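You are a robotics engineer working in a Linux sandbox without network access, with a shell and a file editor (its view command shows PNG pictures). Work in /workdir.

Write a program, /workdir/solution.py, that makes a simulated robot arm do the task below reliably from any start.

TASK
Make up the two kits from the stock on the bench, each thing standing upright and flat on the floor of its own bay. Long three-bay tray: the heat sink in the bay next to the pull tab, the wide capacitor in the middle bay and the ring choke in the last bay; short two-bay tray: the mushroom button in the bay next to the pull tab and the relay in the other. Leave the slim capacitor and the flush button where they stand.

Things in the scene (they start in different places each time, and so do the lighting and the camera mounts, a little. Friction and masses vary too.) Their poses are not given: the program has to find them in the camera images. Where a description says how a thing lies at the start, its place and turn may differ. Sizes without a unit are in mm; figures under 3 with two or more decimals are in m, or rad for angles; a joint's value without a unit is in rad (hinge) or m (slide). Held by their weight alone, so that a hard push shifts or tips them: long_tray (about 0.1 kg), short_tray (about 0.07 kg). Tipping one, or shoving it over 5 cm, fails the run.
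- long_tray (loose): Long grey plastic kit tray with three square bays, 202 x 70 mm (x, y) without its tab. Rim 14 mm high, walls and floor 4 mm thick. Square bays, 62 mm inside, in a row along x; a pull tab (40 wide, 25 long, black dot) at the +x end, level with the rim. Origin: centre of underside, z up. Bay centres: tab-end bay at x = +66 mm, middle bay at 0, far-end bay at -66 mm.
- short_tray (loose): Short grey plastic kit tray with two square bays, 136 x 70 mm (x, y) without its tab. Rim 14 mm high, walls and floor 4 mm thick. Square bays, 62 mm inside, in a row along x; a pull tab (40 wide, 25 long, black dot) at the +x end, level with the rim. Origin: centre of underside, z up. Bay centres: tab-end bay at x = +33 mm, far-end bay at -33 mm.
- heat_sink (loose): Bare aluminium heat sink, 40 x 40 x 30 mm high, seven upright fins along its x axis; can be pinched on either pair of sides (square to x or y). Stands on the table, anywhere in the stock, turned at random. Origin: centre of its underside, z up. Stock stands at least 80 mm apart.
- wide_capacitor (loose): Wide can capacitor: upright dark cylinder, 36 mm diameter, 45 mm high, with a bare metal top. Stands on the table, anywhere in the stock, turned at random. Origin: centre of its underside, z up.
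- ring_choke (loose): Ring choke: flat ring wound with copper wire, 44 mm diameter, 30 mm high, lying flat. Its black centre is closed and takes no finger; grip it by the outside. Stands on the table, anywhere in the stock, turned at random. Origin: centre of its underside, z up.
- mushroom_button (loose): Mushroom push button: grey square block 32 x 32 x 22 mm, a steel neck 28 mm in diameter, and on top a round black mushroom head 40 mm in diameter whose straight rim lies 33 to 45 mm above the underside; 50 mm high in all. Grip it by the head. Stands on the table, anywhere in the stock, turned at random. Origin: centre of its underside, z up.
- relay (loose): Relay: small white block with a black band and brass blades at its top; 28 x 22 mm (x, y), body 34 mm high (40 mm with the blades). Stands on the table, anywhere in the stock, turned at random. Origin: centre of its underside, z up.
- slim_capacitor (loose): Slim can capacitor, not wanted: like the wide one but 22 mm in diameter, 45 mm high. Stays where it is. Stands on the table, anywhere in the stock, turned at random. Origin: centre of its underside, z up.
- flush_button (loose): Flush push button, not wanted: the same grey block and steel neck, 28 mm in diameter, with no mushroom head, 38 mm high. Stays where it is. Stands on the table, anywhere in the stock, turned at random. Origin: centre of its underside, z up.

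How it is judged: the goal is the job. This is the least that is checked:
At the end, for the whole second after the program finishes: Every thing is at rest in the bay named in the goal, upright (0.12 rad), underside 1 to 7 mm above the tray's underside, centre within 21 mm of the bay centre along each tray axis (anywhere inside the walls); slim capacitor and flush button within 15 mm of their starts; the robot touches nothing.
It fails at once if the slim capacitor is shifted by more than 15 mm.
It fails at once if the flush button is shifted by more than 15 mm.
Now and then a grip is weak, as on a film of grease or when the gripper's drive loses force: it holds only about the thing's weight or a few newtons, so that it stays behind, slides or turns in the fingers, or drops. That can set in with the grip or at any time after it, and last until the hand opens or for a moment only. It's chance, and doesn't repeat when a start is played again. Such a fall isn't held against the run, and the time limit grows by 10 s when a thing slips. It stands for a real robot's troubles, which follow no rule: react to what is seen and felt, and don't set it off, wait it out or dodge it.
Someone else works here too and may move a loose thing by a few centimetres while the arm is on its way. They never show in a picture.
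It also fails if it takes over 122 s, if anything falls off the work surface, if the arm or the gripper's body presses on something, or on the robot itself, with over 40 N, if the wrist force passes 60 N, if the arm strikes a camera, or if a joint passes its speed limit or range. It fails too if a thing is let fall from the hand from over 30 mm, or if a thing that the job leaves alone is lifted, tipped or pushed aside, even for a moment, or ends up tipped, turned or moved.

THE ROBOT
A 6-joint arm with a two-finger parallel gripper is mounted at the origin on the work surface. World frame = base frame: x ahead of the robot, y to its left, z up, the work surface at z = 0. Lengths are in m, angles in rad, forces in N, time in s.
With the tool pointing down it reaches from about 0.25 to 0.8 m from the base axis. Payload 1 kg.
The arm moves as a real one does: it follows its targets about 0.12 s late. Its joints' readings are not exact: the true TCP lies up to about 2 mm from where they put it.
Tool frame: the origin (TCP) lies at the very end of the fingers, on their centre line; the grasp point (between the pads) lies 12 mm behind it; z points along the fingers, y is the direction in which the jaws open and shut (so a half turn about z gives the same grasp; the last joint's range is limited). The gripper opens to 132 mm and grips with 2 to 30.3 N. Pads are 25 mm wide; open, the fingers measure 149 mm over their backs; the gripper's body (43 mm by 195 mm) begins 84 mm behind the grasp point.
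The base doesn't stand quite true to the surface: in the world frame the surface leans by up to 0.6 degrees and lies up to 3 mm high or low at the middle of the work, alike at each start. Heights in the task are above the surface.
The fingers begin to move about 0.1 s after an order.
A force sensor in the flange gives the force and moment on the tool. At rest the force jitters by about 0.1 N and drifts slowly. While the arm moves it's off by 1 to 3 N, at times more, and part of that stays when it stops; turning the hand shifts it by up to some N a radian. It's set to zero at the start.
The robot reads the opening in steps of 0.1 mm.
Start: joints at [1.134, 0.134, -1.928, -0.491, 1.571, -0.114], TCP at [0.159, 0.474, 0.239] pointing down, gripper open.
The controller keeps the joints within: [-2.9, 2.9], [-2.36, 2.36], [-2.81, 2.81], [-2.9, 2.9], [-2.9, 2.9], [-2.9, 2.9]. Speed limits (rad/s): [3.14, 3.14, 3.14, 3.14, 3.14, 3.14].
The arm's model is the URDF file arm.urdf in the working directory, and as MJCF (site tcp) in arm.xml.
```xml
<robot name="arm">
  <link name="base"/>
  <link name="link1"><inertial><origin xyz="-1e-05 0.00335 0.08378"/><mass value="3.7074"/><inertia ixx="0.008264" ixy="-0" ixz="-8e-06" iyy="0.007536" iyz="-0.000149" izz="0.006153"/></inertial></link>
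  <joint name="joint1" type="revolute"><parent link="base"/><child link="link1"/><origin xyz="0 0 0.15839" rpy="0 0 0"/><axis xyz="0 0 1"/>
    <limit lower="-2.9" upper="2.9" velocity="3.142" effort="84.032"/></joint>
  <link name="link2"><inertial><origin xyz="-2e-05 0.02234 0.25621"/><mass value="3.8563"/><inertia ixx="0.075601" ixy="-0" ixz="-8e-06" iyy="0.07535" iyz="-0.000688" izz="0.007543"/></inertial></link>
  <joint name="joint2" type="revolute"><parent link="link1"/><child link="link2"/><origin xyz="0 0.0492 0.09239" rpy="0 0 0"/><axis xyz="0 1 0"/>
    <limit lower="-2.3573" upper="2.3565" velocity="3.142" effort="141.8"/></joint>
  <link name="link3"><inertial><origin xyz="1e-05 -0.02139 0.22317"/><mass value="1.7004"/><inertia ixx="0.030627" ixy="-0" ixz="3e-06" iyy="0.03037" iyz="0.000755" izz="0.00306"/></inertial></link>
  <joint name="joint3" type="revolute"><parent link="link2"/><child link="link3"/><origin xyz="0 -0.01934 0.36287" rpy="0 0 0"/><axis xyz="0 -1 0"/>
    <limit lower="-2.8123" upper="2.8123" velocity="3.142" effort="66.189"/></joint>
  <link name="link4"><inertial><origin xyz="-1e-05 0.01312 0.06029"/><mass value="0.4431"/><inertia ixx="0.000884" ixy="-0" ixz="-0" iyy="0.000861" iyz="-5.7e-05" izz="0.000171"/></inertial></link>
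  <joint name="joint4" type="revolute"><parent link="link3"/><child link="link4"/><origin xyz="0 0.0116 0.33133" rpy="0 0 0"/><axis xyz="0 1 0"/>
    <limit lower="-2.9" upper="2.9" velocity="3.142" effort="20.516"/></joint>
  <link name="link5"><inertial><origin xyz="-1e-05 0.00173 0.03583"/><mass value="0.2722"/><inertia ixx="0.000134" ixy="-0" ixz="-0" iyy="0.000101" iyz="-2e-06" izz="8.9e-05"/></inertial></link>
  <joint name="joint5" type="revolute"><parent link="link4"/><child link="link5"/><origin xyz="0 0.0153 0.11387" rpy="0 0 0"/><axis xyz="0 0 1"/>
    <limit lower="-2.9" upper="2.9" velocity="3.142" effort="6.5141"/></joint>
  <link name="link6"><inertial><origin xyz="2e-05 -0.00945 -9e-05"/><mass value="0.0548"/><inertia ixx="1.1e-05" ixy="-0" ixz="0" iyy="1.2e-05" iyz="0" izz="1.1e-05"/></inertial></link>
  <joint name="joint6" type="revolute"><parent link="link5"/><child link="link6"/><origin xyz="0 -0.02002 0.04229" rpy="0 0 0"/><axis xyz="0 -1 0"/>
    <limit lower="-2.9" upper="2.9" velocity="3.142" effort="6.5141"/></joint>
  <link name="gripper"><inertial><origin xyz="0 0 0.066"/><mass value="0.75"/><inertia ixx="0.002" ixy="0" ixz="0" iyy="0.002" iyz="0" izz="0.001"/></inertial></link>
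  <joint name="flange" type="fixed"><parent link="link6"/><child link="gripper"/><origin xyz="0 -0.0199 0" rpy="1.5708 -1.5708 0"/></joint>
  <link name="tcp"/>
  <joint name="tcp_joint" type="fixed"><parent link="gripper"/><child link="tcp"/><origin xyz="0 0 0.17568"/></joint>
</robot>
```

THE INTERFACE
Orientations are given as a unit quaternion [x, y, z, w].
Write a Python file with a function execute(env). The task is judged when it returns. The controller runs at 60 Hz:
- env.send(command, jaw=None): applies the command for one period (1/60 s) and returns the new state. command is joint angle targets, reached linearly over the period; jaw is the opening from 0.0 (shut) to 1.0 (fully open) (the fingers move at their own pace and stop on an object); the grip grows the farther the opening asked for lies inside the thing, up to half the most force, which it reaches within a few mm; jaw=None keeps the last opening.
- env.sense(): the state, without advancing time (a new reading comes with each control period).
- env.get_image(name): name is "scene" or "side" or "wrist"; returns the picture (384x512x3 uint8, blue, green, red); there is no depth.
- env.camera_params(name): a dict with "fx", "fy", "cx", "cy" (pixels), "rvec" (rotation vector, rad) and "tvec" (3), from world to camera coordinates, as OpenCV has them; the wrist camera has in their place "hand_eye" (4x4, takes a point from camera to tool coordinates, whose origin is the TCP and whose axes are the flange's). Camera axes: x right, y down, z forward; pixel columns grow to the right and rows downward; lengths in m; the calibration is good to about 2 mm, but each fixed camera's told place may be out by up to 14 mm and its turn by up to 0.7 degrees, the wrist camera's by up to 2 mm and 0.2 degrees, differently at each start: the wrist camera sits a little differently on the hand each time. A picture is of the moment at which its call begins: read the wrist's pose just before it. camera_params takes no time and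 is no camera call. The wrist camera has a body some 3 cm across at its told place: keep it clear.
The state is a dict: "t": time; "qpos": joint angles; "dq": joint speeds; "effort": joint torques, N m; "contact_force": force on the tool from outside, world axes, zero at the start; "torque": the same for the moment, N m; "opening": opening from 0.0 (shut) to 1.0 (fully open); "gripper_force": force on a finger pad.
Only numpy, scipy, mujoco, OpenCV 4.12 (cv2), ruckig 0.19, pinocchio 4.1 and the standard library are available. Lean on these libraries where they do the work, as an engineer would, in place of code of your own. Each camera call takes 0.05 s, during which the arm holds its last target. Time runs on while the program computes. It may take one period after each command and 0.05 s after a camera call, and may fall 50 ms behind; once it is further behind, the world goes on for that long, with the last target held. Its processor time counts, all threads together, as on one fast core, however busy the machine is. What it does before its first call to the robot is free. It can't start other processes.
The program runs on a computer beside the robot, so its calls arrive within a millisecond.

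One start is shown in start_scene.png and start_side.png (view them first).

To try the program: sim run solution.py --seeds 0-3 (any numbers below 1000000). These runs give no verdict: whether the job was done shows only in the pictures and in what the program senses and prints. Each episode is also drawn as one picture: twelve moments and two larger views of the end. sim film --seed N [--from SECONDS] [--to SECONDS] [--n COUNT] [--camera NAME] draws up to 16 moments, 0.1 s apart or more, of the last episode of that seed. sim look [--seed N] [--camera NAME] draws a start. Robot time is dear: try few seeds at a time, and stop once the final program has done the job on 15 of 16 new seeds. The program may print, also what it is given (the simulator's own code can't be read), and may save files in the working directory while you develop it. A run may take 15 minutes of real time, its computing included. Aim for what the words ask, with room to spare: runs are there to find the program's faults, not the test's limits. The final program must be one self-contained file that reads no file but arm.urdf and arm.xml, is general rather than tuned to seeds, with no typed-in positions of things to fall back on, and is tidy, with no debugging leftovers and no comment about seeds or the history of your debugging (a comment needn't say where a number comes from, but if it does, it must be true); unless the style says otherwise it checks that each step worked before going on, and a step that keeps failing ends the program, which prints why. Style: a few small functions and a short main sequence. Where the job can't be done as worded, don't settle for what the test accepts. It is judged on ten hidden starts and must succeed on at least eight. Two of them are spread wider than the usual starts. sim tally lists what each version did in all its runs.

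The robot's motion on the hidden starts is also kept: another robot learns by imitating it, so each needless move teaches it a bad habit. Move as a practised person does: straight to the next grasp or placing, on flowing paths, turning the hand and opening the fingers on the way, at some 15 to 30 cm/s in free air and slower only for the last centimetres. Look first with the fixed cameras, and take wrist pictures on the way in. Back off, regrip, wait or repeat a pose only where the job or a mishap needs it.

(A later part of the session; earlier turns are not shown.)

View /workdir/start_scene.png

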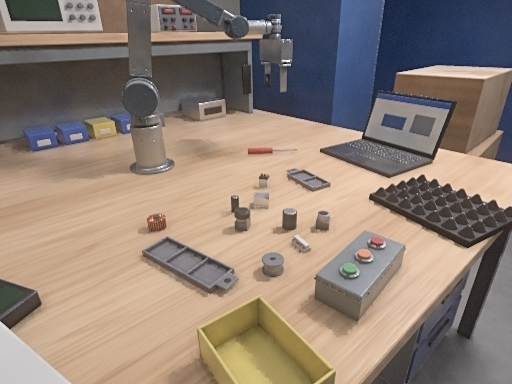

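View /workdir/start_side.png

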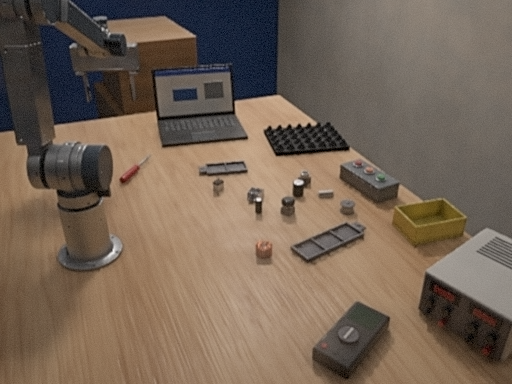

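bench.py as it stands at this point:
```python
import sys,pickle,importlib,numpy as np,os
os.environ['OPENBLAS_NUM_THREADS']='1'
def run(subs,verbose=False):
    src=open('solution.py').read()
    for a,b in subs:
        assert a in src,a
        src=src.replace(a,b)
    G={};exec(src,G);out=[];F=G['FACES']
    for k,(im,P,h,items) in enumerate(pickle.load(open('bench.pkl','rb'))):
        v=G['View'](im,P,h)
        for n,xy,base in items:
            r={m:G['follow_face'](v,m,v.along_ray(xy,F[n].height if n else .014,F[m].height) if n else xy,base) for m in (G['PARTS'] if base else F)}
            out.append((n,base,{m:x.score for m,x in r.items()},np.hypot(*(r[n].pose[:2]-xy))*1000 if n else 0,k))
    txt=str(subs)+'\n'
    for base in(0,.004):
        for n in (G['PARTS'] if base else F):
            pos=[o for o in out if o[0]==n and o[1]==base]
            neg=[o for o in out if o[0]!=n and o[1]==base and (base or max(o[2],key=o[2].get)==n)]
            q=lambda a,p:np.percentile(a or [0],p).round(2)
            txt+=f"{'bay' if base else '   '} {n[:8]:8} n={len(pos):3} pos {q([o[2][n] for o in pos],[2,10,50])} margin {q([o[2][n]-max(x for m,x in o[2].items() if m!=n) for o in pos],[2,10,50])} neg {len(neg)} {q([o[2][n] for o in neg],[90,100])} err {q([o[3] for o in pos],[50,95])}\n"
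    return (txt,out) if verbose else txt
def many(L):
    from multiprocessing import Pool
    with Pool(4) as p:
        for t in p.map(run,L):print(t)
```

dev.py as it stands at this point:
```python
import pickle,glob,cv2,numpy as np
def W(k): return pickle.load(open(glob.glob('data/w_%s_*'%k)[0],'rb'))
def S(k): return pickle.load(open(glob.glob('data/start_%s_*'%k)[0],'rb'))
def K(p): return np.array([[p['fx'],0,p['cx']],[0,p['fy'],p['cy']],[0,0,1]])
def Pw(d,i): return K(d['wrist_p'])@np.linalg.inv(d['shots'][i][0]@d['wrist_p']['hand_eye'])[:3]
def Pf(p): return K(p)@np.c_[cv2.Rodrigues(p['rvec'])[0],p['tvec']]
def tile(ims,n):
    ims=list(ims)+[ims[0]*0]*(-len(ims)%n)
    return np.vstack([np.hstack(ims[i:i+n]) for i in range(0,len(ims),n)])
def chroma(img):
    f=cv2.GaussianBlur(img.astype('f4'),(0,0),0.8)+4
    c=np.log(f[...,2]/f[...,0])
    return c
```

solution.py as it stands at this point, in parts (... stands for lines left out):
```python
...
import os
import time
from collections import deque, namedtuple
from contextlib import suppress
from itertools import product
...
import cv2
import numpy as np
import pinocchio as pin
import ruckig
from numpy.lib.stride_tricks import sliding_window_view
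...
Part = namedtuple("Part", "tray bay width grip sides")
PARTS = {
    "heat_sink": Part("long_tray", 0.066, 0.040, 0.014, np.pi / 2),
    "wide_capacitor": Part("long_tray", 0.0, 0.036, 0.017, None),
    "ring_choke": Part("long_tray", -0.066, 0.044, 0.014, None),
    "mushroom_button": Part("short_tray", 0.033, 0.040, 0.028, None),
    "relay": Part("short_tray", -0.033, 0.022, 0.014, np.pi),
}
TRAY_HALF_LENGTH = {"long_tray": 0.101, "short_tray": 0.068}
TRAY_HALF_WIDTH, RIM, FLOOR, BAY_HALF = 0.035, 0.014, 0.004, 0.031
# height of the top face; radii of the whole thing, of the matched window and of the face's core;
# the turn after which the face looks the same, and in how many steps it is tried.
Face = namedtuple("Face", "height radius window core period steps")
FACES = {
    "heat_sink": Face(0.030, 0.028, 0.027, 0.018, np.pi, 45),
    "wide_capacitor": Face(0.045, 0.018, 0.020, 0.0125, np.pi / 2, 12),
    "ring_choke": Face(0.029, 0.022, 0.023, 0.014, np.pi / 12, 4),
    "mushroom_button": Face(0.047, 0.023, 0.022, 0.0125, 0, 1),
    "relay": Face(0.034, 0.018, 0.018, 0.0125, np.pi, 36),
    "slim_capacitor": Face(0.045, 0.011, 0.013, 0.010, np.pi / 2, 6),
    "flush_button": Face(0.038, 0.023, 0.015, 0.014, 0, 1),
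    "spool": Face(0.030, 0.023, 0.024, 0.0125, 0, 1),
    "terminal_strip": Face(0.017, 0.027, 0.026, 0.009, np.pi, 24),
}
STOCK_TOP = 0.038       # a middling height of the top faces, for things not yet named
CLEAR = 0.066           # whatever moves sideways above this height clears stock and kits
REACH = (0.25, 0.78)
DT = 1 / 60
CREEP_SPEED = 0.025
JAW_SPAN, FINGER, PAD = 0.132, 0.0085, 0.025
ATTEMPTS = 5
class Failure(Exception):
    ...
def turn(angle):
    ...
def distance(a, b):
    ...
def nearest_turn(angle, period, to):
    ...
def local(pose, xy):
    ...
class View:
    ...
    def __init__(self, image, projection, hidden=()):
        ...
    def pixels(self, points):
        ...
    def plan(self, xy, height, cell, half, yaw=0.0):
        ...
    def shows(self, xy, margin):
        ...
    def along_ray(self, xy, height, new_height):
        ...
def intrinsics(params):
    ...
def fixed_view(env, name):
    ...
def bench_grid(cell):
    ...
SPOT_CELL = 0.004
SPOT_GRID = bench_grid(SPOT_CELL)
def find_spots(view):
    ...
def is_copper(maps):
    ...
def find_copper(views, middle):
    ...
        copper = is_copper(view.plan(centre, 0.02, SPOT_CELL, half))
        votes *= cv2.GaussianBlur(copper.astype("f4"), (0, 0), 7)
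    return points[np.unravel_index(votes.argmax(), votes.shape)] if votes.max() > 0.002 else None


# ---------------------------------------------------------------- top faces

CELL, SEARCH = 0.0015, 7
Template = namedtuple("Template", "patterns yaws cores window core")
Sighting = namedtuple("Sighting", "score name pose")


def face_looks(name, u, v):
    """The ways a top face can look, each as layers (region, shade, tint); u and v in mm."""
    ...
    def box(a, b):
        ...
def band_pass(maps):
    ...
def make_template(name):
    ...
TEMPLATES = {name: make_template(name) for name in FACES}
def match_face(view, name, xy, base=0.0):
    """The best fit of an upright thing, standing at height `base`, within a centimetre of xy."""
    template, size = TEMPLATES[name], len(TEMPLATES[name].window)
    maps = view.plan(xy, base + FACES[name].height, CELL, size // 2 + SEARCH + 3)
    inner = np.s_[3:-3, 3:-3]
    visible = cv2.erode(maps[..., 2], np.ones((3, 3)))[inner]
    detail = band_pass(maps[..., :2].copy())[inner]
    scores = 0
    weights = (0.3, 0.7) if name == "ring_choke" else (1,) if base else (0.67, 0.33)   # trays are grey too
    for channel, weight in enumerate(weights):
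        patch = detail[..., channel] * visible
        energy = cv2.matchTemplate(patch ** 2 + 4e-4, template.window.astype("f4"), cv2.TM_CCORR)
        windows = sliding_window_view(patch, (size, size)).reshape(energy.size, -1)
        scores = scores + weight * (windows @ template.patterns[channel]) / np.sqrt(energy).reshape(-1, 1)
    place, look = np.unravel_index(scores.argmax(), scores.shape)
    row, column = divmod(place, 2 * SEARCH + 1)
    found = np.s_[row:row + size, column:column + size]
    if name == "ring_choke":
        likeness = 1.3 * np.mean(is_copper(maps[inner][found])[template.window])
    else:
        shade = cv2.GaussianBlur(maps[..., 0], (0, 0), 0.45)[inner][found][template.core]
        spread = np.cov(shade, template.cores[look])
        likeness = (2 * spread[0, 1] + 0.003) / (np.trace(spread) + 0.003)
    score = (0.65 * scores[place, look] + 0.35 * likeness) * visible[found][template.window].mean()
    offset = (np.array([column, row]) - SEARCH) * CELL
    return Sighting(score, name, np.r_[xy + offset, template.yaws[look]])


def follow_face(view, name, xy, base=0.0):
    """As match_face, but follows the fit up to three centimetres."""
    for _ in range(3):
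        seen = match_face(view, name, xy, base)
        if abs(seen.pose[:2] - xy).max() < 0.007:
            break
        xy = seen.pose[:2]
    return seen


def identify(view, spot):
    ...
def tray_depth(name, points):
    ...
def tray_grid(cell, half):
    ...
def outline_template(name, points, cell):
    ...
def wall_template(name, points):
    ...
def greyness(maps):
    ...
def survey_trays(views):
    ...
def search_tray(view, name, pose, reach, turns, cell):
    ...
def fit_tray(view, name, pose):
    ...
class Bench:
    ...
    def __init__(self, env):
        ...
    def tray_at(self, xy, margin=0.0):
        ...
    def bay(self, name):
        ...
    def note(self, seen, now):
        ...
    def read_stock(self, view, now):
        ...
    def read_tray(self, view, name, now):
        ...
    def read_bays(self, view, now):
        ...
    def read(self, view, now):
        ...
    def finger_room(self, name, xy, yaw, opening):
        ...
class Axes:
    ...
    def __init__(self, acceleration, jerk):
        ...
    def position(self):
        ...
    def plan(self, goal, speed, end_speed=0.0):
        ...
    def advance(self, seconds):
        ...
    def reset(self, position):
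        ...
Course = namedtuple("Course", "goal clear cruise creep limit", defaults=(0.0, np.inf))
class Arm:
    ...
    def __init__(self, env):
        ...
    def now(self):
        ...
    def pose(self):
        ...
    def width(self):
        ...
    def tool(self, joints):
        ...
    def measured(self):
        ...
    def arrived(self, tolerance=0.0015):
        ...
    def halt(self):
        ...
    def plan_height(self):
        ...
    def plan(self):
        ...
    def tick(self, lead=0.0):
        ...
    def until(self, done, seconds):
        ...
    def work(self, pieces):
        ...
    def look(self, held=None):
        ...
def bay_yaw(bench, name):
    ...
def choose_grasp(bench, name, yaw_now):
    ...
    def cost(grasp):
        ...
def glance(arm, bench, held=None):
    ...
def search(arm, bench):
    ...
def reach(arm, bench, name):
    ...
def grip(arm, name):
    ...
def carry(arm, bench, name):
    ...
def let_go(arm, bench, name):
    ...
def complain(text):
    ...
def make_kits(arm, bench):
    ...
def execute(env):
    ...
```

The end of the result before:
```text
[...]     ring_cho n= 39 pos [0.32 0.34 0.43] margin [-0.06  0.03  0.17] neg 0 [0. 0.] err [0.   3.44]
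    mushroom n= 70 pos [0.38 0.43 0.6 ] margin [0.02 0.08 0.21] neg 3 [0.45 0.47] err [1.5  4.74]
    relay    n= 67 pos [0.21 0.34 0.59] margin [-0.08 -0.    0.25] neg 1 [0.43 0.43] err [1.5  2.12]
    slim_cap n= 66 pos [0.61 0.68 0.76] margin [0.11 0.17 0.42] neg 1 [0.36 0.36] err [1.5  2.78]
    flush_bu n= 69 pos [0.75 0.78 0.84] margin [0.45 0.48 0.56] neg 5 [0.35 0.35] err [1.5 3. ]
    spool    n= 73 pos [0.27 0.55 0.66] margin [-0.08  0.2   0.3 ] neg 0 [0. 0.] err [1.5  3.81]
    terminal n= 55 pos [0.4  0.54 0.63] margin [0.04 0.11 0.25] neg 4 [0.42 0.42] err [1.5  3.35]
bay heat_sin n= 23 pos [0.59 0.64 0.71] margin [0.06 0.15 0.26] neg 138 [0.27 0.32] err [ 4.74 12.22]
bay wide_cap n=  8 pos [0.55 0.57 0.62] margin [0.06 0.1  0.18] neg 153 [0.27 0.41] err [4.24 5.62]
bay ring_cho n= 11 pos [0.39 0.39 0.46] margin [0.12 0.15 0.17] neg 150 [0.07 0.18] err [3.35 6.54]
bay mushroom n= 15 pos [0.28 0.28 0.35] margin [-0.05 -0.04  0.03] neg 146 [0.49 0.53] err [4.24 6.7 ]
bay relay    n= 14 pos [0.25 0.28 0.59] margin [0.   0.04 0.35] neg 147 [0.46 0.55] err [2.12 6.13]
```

```bash
cd /workdir; cat > worst.py <<'E'
from bench import *
import solution as s,cv2
from dev import tile
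t,out=run([],True);S=pickle.load(open('bench.pkl','rb'));o=[]
for n,base in[('relay',0),('mushroom_button',0),('mushroom_button',.004),('relay',.004)]:
    for x in sorted([x for x in out if x[0]==n and x[1]==base],key=lambda x:x[2][n])[:9]:
        im,P,h,items=S[x[4]];xy=[i[1] for i in items if i[0]==n][0]
        H=P@np.array([[.0003,0,xy[0]-.033],[0,.0003,xy[1]-.033],[0,0,s.FACES[n].height+base],[0,0,1]])
        c=cv2.warpPerspective(im,H,(220,220),flags=cv2.INTER_CUBIC|cv2.WARP_INVERSE_MAP);cv2.putText(c,'%.2f'%x[2][n],(3,15),0,.5,(0,255,0));o.append(c)
cv2.imwrite('v1.png',tile(o,9))
E
python3 worst.py
```

View /workdir/v1.png

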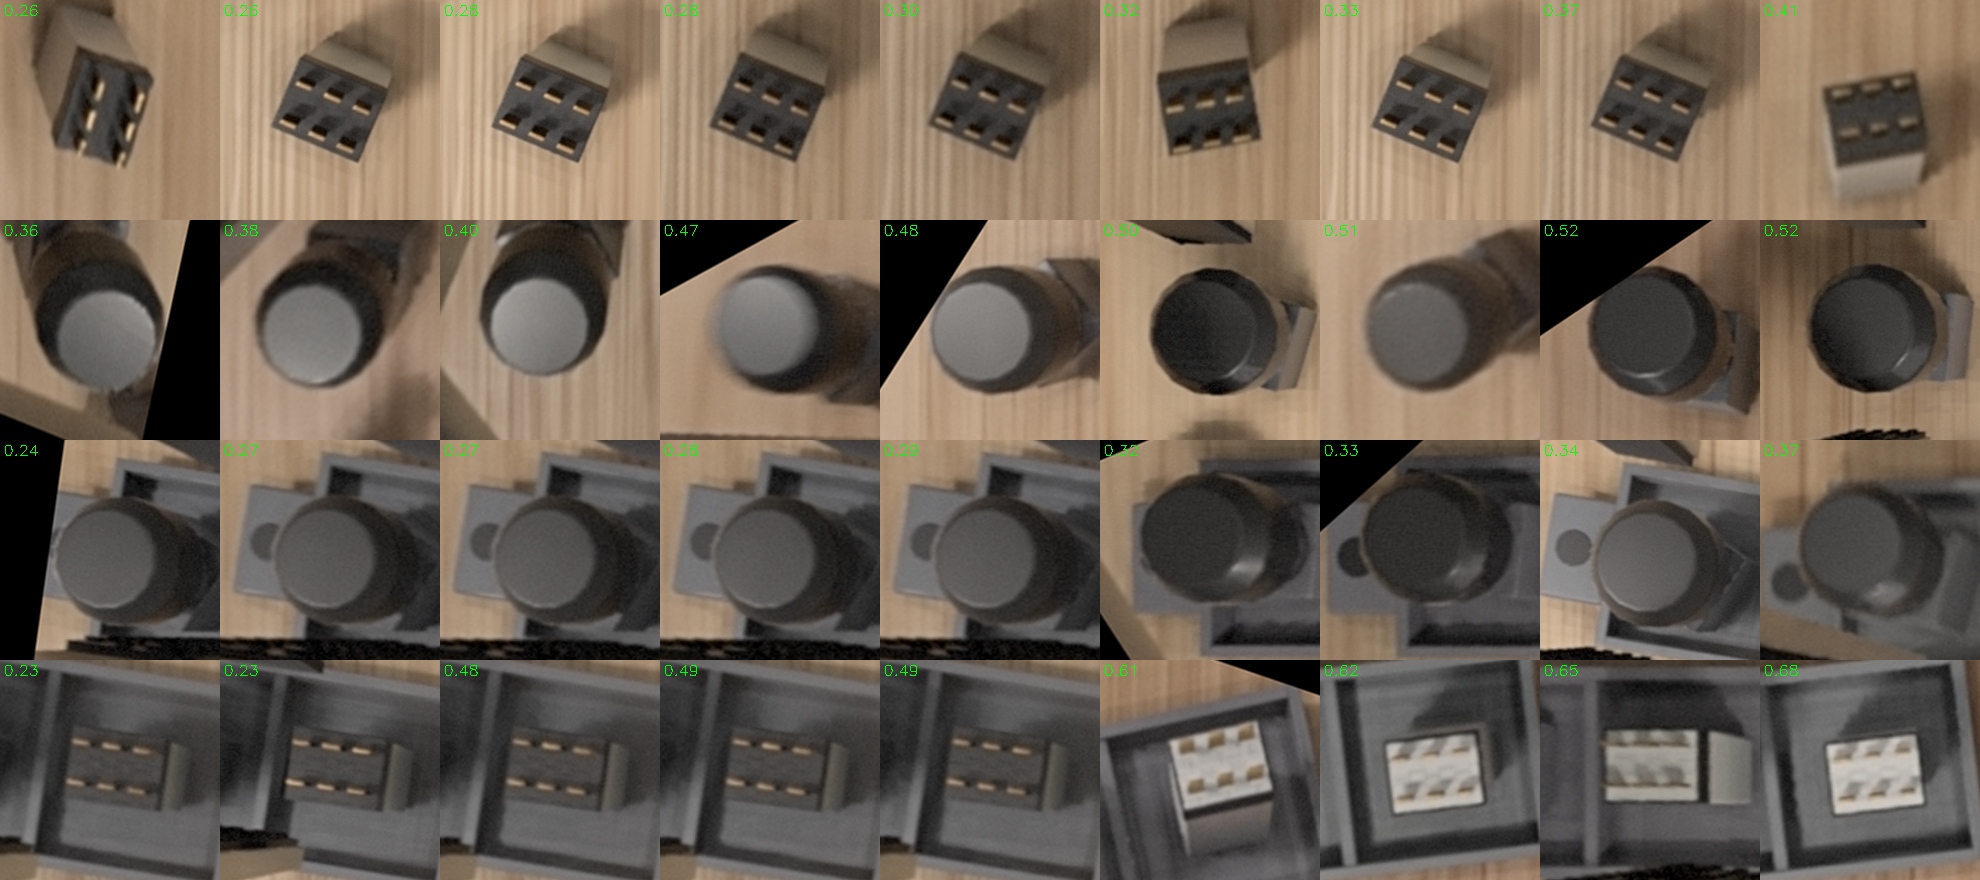

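```bash
cd /workdir; python3 - <<'E'
s=open('solution.py').read()
a=s.index('CELL, SEARCH = ');b=s.index('def follow_face')
s=s[:a]+'''CELL, SEARCH, SLOPE_STEP = 0.0015, 7, 0.2
Template = namedtuple("Template", "patterns yaws cores window core")
Sighting = namedtuple("Sighting", "score name pose")


def prism(lower, upper, low, high, top, sides):
    """A convex solid as facets (corners, colour); sizes in mm, colours as (shade, tint)."""
    count = len(lower)
    lower, upper = np.c_[lower, np.full(count, low)], np.c_[upper, np.full(count, high)]
    walls = [(np.array([lower[i - 1], lower[i], upper[i], upper[i - 1]]), sides[i % len(sides)])
             for i in range(count)]
    return [*walls, (upper, top)]


def block(length, width, low, high, top, *sides, at=(0, 0)):
    outline = np.array([(1, 1), (-1, 1), (-1, -1), (1, -1)]) * (length / 2, width / 2) + at
    return prism(outline, outline, low, high, top, sides or [top])


def drum(radius, low, high, top, side=None, top_radius=None):
    angles = np.arange(16) * np.pi / 8
    circle = np.c_[np.cos(angles), np.sin(angles)]
    return prism(circle * radius, circle * (top_radius or radius), low, high, top, [side or top])


def looks(name):
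    """The ways a thing can look, each a list of solids."""
    black, grey, steel, sleeve, copper = (0.35, 0.2), (0.55, 0.3), (1.15, 0), (0.3, 0.9), (0.85, 2)
    if name == "heat_sink":
        return [[block(40, 40, 0, 5, (0.45, 0), (0.7, 0.9)),
                 *[block(40, 2.5, 5, 30, (1.25, 0), (0.9, 0.8), (0.55, 0.2), at=(0, 6.27 * i)) for i in range(-3, 4)]]]
    if name.endswith("capacitor"):
        radius = FACES[name].radius * 1000
        return [[drum(radius - 0.3, 0, 44.5, black, sleeve), drum(radius - 2.4, 44.5, 44.8, steel),
                 *[block(*size, 44.8, 45, grey) for size in ((1.55 * radius, 0.8), (0.8, 1.55 * radius))]]]
    if name == "ring_choke":
        spoke = np.array([(22, 1.1), (8.5, 0.7), (8.5, -0.7), (22, -1.1)])
        spokes = [spoke @ turn(i * np.pi / 12) for i in range(24)]
        return [[drum(21, 0, 28, (0.4, 2), (0.5, 2)), drum(8.5, 28, 28.5, black),
                 *[prism(outline, outline, 28, 29, copper, [copper]) for outline in spokes]]]
    if name == "mushroom_button":
        return [[drum(17, 0, 22, grey, (0.45, 0.8)), drum(20, 33, 45, black, (0.27, 0.9)),
                 drum(20, 45, 50, (glare, 0.1), (0.27, 0.5), top_radius=15.5)] for glare in (0.3, 0.5, 0.9)]
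    if name == "relay":
        return [[block(28, 22, 0, 29, grey, (0.8, 0.8)), block(28.8, 22.8, 29, 34, black, (0.25, 0.7)),
                 block(27.4, 21.4, 34, 34.1, lid),
                 *[block(5, 1.3, 34.1, 40, (0.95, 1.4), flank, at=at) for at in product((-9, 0, 9), (-6, 6))]]
                for lid, flank in (((1.3, 0.2), (0.8, 1.2)), (black, (0.25, 0.8)))]
    if name == "flush_button":
        return [[drum(18, 0, 22, grey), drum(14, 22, 37.5, steel, (0.7, 0.8)), drum(11, 37.5, 38, (0.45, 0.1))]]
    if name == "spool":
        return [[drum(21.7, 0, 3, grey), drum(21.7, 27, 29.5, (0.85, 0), grey), drum(6, 29.5, 30, (0.5, 0.1))]]
    return [[block(48, 18, 0, 11, (0.85, 1), (0.65, 0.9)), block(48, 10.6, 11, 17, (1.25, 0.2), (0.8, 0.8))]]


def paint(solids, yaw, slope, height, half, ground):
    """How solids look in a plan at `height` when the line of sight runs out by `slope` as it goes down."""
    sight = np.r_[np.array(slope) @ turn(yaw), -1]
    maps = np.full((3 * (2 * half + 1),) * 2 + (2,), (np.log(ground[0]), ground[1]), "f4")
    project = np.vstack([turn(yaw).T, slope]) * 3 / (CELL * 1000)
    for facets in sorted(solids, key=lambda facets: (facets[0][0][0, 2], -facets[-1][0][0] @ sight)):
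        for corners, (shade, tint) in facets:
            (ax, ay), (bx, by), (cx, cy) = (pixels := (corners - (0, 0, height * 1000)) @ project)[:3].tolist()
            if (bx - ax) * (cy - by) > (by - ay) * (cx - bx):       # it faces the camera
                cv2.fillConvexPoly(maps, ((pixels + 3 * half + 1) * 16).astype("i4"), (np.log(shade), tint), shift=4)
    return cv2.resize(maps, None, fx=1 / 3, fy=1 / 3, interpolation=cv2.INTER_AREA)


def band_pass(maps):
    return 0.2 * np.tanh((cv2.GaussianBlur(maps, (0, 0), 0.55) - cv2.GaussianBlur(maps, (0, 0), 3.5)) / 0.2)


def make_template(name, slope, in_tray):
    face, variants = FACES[name], looks(name)
    half = int(face.window / CELL)
    steps = np.arange(-half, half + 1) * CELL
    radius = np.hypot(*np.meshgrid(steps, steps))
    window, core = radius <= face.window, radius <= face.core
    patterns, yaws, cores = [], [], []
    for yaw, solids in product(np.arange(face.steps) * face.period / face.steps, variants):
        maps = paint(solids, yaw, slope, face.height, half + 6, (0.6, 0) if in_tray else (1, 1))
        pattern = band_pass(maps)[6:-6, 6:-6] * window[..., None]
        cores.append(pattern[core, 0])
        patterns.append(pattern.reshape(-1, 2) / np.linalg.norm(pattern, axis=(0, 1)))
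        yaws.append(yaw)
    return Template(np.array(patterns).T.copy(), yaws, cores, window, core)


SLOPES = [SLOPE_STEP * np.array(step) for step in product(range(-4, 5), repeat=2) if np.hypot(*step) < 3.7]
TEMPLATES = {(name, in_tray): [make_template(name, slope, in_tray) for slope in SLOPES]
             for in_tray in (False, True) for name in (PARTS if in_tray else FACES)}


def match_face(view, name, xy, base=0.0):
    """The best fit of an upright thing, standing at height `base`, within a centimetre of xy."""
    height = base + FACES[name].height
    slope = (xy - view.eye[:2]) / (view.eye[2] - height)
    template = TEMPLATES[name, base == FLOOR][np.linalg.norm(SLOPES - slope, axis=1).argmin()]
    size = len(template.window)
    maps = view.plan(xy, height, CELL, size // 2 + SEARCH + 3)
    inner = np.s_[3:-3, 3:-3]
    visible = cv2.erode(maps[..., 2], np.ones((3, 3)))[inner]
    detail = band_pass(maps[..., :2].copy())[inner] * visible[..., None]
    scores = 0
    for channel, weight in enumerate((0.3, 0.7) if name == "ring_choke" else (0.67, 0.33)):
        patch = detail[..., channel].copy()
        energy = cv2.matchTemplate(patch ** 2 + 2e-4, template.window.astype("f4"), cv2.TM_CCORR)
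        windows = sliding_window_view(patch, (size, size)).reshape(energy.size, -1)
        scores = scores + weight * (windows @ template.patterns[channel]) / np.sqrt(energy).reshape(-1, 1)
    place, look = np.unravel_index(scores.argmax(), scores.shape)
    row, column = divmod(place, 2 * SEARCH + 1)
    found = np.s_[row:row + size, column:column + size]
    if name == "ring_choke":
        likeness = 1.3 * np.mean(is_copper(maps[inner][found])[template.window])
    else:
        spread = np.cov(detail[found][template.core, 0], template.cores[look])
        likeness = (2 * spread[0, 1] + 0.003) / (np.trace(spread) + 0.003)
    score = scores[place, look] * (0.5 + 0.5 * likeness) * visible[found][template.window].mean()
    offset = (np.array([column, row]) - SEARCH) * CELL
    return Sighting(score, name, np.r_[xy + offset, template.yaws[look]])


'''+s[b:]
s=s.replace('Face(0.047, 0.023, 0.022','Face(0.048, 0.023, 0.023')
open('solution.py','w').write(s)
E
time python3 - <<'E'
import solution as s,cv2,numpy as np
from dev import tile
o=[]
for sl in[(0,0),(.4,.2)]:
  for c in(0,1):
    for n in s.FACES:
        m=s.paint(s.looks(n)[-1],.3,sl,s.FACES[n].height,22,(1,1))[...,c];o.append(cv2.resize(np.clip(np.exp(m)*150 if c==0 else m*110,0,255).astype('u1'),None,fx=4,fy=4))
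cv2.imwrite('v0.png',tile(o,9))
E
python3 - <<'E'
from bench import *
many([[],[("0.2 * np.tanh","1 * np.tanh"),("3.5)) / 0.2","3.5)) / 1")],[("(0, 0), 3.5))","(0, 0), 2.5))")],[("+ 0.003) / (np.trace(spread) + 0.003)","+ 0.006) / (np.trace(spread) + 0.006)")]])
E
```

View /workdir/v0.png

```text
[]
    heat_sin n= 80 pos [0.49 0.63 0.71] margin [0.16 0.3  0.42] neg 0 [0. 0.] err [1.5  3.35]
    wide_cap n= 70 pos [0.55 0.66 0.75] margin [0.06 0.12 0.22] neg 0 [0. 0.] err [1.5 2.6]
    ring_cho n= 39 pos [0.41 0.44 0.5 ] margin [0.17 0.21 0.31] neg 0 [0. 0.] err [0.   3.35]
    mushroom n= 70 pos [0.43 0.49 0.57] margin [0.06 0.12 0.2 ] neg 0 [0. 0.] err [1.5  3.35]
    relay    n= 67 pos [0.5  0.53 0.64] margin [0.21 0.28 0.37] neg 1 [0.36 0.36] err [1.5  3.25]
    slim_cap n= 66 pos [0.59 0.68 0.72] margin [0.28 0.37 0.49] neg 0 [0. 0.] err [1.5 3. ]
    flush_bu n= 69 pos [0.78 0.8  0.84] margin [0.46 0.5  0.59] neg 0 [0. 0.] err [1.5 3. ]
    spool    n= 73 pos [0.57 0.65 0.78] margin [0.25 0.32 0.45] neg 0 [0. 0.] err [2.12 4.24]
    terminal n= 55 pos [0.38 0.46 0.57] margin [0.12 0.15 0.26] neg 0 [0. 0.] err [1.5  3.77]
bay heat_sin n= 23 pos [nan nan nan] margin [nan nan nan] neg 138 [nan nan] err [ 6.18 20.12]
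bay wide_cap n=  8 pos [0.45 0.49 0.55] margin [0.13 0.14 0.18] neg 153 [0.18 0.47] err [3.35 5.8 ]
bay ring_cho n= 11 pos [0.47 0.5  0.55] margin [0.25 0.31 0.38] neg 150 [0.1  0.15] err [3.35 6.54]
bay mushroom n= 15 pos [0.33 0.37 0.46] margin [0.02 0.09 0.15] neg 146 [0.2  0.42] err [3.35 3.7 ]
bay relay    n= 14 pos [0.35 0.36 0.67] margin [0.18 0.18 0.55] neg 147 [0.33 0.39] err [ 2.12 10.5 ]

[('0.2 * np.tanh', '1 * np.tanh'), ('3.5)) / 0.2', '3.5)) / 1')]
    heat_sin n= 80 pos [0.51 0.6  0.72] margin [0.19 0.3  0.43] neg 0 [0. 0.] err [1.5  3.35]
    wide_cap n= 70 pos [0.54 0.63 0.73] margin [0.05 0.09 0.19] neg 2 [0.61 0.62] err [1.5  2.12]
    ring_cho n= 39 pos [0.42 0.45 0.51] margin [0.21 0.25 0.32] neg 0 [0. 0.] err [0.   3.35]
    mushroom n= 70 pos [0.43 0.48 0.56] margin [0.   0.06 0.14] neg 0 [0. 0.] err [1.5  3.35]
    relay    n= 67 pos [0.46 0.5  0.6 ] margin [0.17 0.22 0.34] neg 1 [0.45 0.45] err [1.5  3.25]
    slim_cap n= 66 pos [0.6  0.69 0.73] margin [0.31 0.43 0.51] neg 0 [0. 0.] err [1.5 3. ]
    flush_bu n= 69 pos [0.78 0.81 0.84] margin [0.43 0.48 0.59] neg 0 [0. 0.] err [1.5 3. ]
    spool    n= 73 pos [0.6  0.66 0.79] margin [0.26 0.31 0.46] neg 0 [0. 0.] err [2.12 4.24]
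    terminal n= 55 pos [0.38 0.43 0.54] margin [0.06 0.12 0.26] neg 0 [0. 0.] err [1.5  3.77]
bay heat_sin n= 23 pos [nan nan nan] margin [nan nan nan] neg 138 [nan nan] err [ 6.18 19.76]
bay wide_cap n=  8 pos [0.46 0.47 0.55] margin [0.13 0.14 0.2 ] neg 153 [0.19 0.44] err [3.35 5.8 ]
bay ring_cho n= 11 pos [0.46 0.48 0.52] margin [0.26 0.3  0.35] neg 150 [0.11 0.16] err [3.35 6.54]
bay mushroom n= 15 pos [0.31 0.33 0.39] margin [-0.04  0.01  0.09] neg 146 [0.18 0.44] err [3.   4.57]
bay relay    n= 14 pos [0.37 0.39 0.7 ] margin [0.21 0.24 0.55] neg 147 [0.26 0.38] err [ 2.12 10.5 ]

[('(0, 0), 3.5))', '(0, 0), 2.5))')]
    heat_sin n= 80 pos [0.51 0.64 0.71] margin [0.2  0.31 0.42] neg 0 [0. 0.] err [1.5  3.35]
    wide_cap n= 70 pos [0.51 0.62 0.71] margin [0.08 0.13 0.25] neg 3 [0.56 0.57] err [1.5 2.6]
    ring_cho n= 39 pos [0.34 0.36 0.44] margin [0.12 0.18 0.28] neg 0 [0. 0.] err [0.   3.35]
    mushroom n= 70 pos [0.4  0.43 0.5 ] margin [-0.03  0.02  0.08] neg 0 [0. 0.] err [1.5  3.35]
    relay    n= 67 pos [0.45 0.51 0.61] margin [0.21 0.25 0.37] neg 2 [0.35 0.36] err [1.5  3.25]
    slim_cap n= 66 pos [0.55 0.62 0.68] margin [0.26 0.33 0.48] neg 0 [0. 0.] err [1.5 3. ]
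    flush_bu n= 69 pos [0.73 0.76 0.81] margin [0.41 0.45 0.57] neg 0 [0. 0.] err [1.5 3. ]
    spool    n= 73 pos [0.54 0.63 0.74] margin [0.24 0.31 0.44] neg 0 [0. 0.] err [2.12 4.24]
    terminal n= 55 pos [0.32 0.35 0.45] margin [-0.01  0.02  0.17] neg 0 [0. 0.] err [1.5  3.77]
bay heat_sin n= 23 pos [nan nan nan] margin [nan nan nan] neg 138 [nan nan] err [ 6.18 19.65]
bay wide_cap n=  8 pos [0.43 0.48 0.54] margin [0.14 0.16 0.21] neg 153 [0.19 0.45] err [3.35 5.8 ]
bay ring_cho n= 11 pos [0.41 0.42 0.48] margin [0.24 0.24 0.33] neg 150 [0.09 0.13] err [3.35 6.54]
bay mushroom n= 15 pos [0.29 0.31 0.39] margin [-0.04  0.01  0.09] neg 146 [0.21 0.43] err [3.   4.57]
bay relay    n= 14 pos [0.36 0.36 0.66] margin [0.18 0.19 0.51] neg 147 [0.29 0.34] err [ 2.12 10.5 ]

[('+ 0.003) / (np.trace(spread) + 0.003)', '+ 0.006) / (np.trace(spread) + 0.006)')]
    heat_sin n= 80 pos [0.5  0.64 0.72] margin [0.15 0.3  0.41] neg 0 [0. 0.] err [1.5  3.35]
    wide_cap n= 70 pos [0.56 0.67 0.76] margin [0.06 0.11 0.21] neg 0 [0. 0.] err [1.5 2.6]
    ring_cho n= 39 pos [0.41 0.44 0.5 ] margin [0.16 0.2  0.3 ] neg 0 [0. 0.] err [0.   3.35]
    mushroom n= 70 pos [0.47 0.52 0.6 ] margin [0.06 0.11 0.19] neg 1 [0.53 0.53] err [1.5  3.35]
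    relay    n= 67 pos [0.51 0.55 0.65] margin [0.22 0.27 0.37] neg 1 [0.38 0.38] err [1.5  3.25]
    slim_cap n= 66 pos [0.59 0.68 0.72] margin [0.28 0.37 0.49] neg 0 [0. 0.] err [1.5 3. ]
    flush_bu n= 69 pos [0.78 0.8  0.84] margin [0.46 0.49 0.58] neg 0 [0. 0.] err [1.5 3. ]
    spool    n= 73 pos [0.57 0.66 0.78] margin [0.24 0.31 0.44] neg 0 [0. 0.] err [2.12 4.24]
    terminal n= 55 pos [0.39 0.47 0.57] margin [0.12 0.14 0.26] neg 0 [0. 0.] err [1.5  3.77]
bay heat_sin n= 23 pos [nan nan nan] margin [nan nan nan] neg 138 [nan nan] err [ 6.18 20.12]
bay wide_cap n=  8 pos [0.46 0.49 0.55] margin [0.12 0.13 0.17] neg 153 [0.2 0.5] err [3.35 5.8 ]
bay ring_cho n= 11 pos [0.47 0.5  0.55] margin [0.24 0.3  0.37] neg 150 [0.1  0.15] err [3.35 6.54]
bay mushroom n= 15 pos [0.35 0.38 0.47] margin [0.   0.07 0.14] neg 146 [0.21 0.44] err [3.35 3.7 ]
bay relay    n= 14 pos [0.37 0.37 0.68] margin [0.18 0.19 0.55] neg 147 [0.35 0.41] err [ 2.12 10.5 ]

/workdir/solution.py:262: RuntimeWarning: invalid value encountered in divide
  patterns.append(pattern.reshape(-1, 2) / np.linalg.norm(pattern, axis=(0, 1)))

real	0m6.021s
user	0m5.932s
sys	0m0.064s
<string>:262: RuntimeWarning: invalid value encountered in divide
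<string>:262: RuntimeWarning: invalid value encountered in divide
<string>:262: RuntimeWarning: invalid value encountered in divide
<string>:262: RuntimeWarning: invalid value encountered in divide
```

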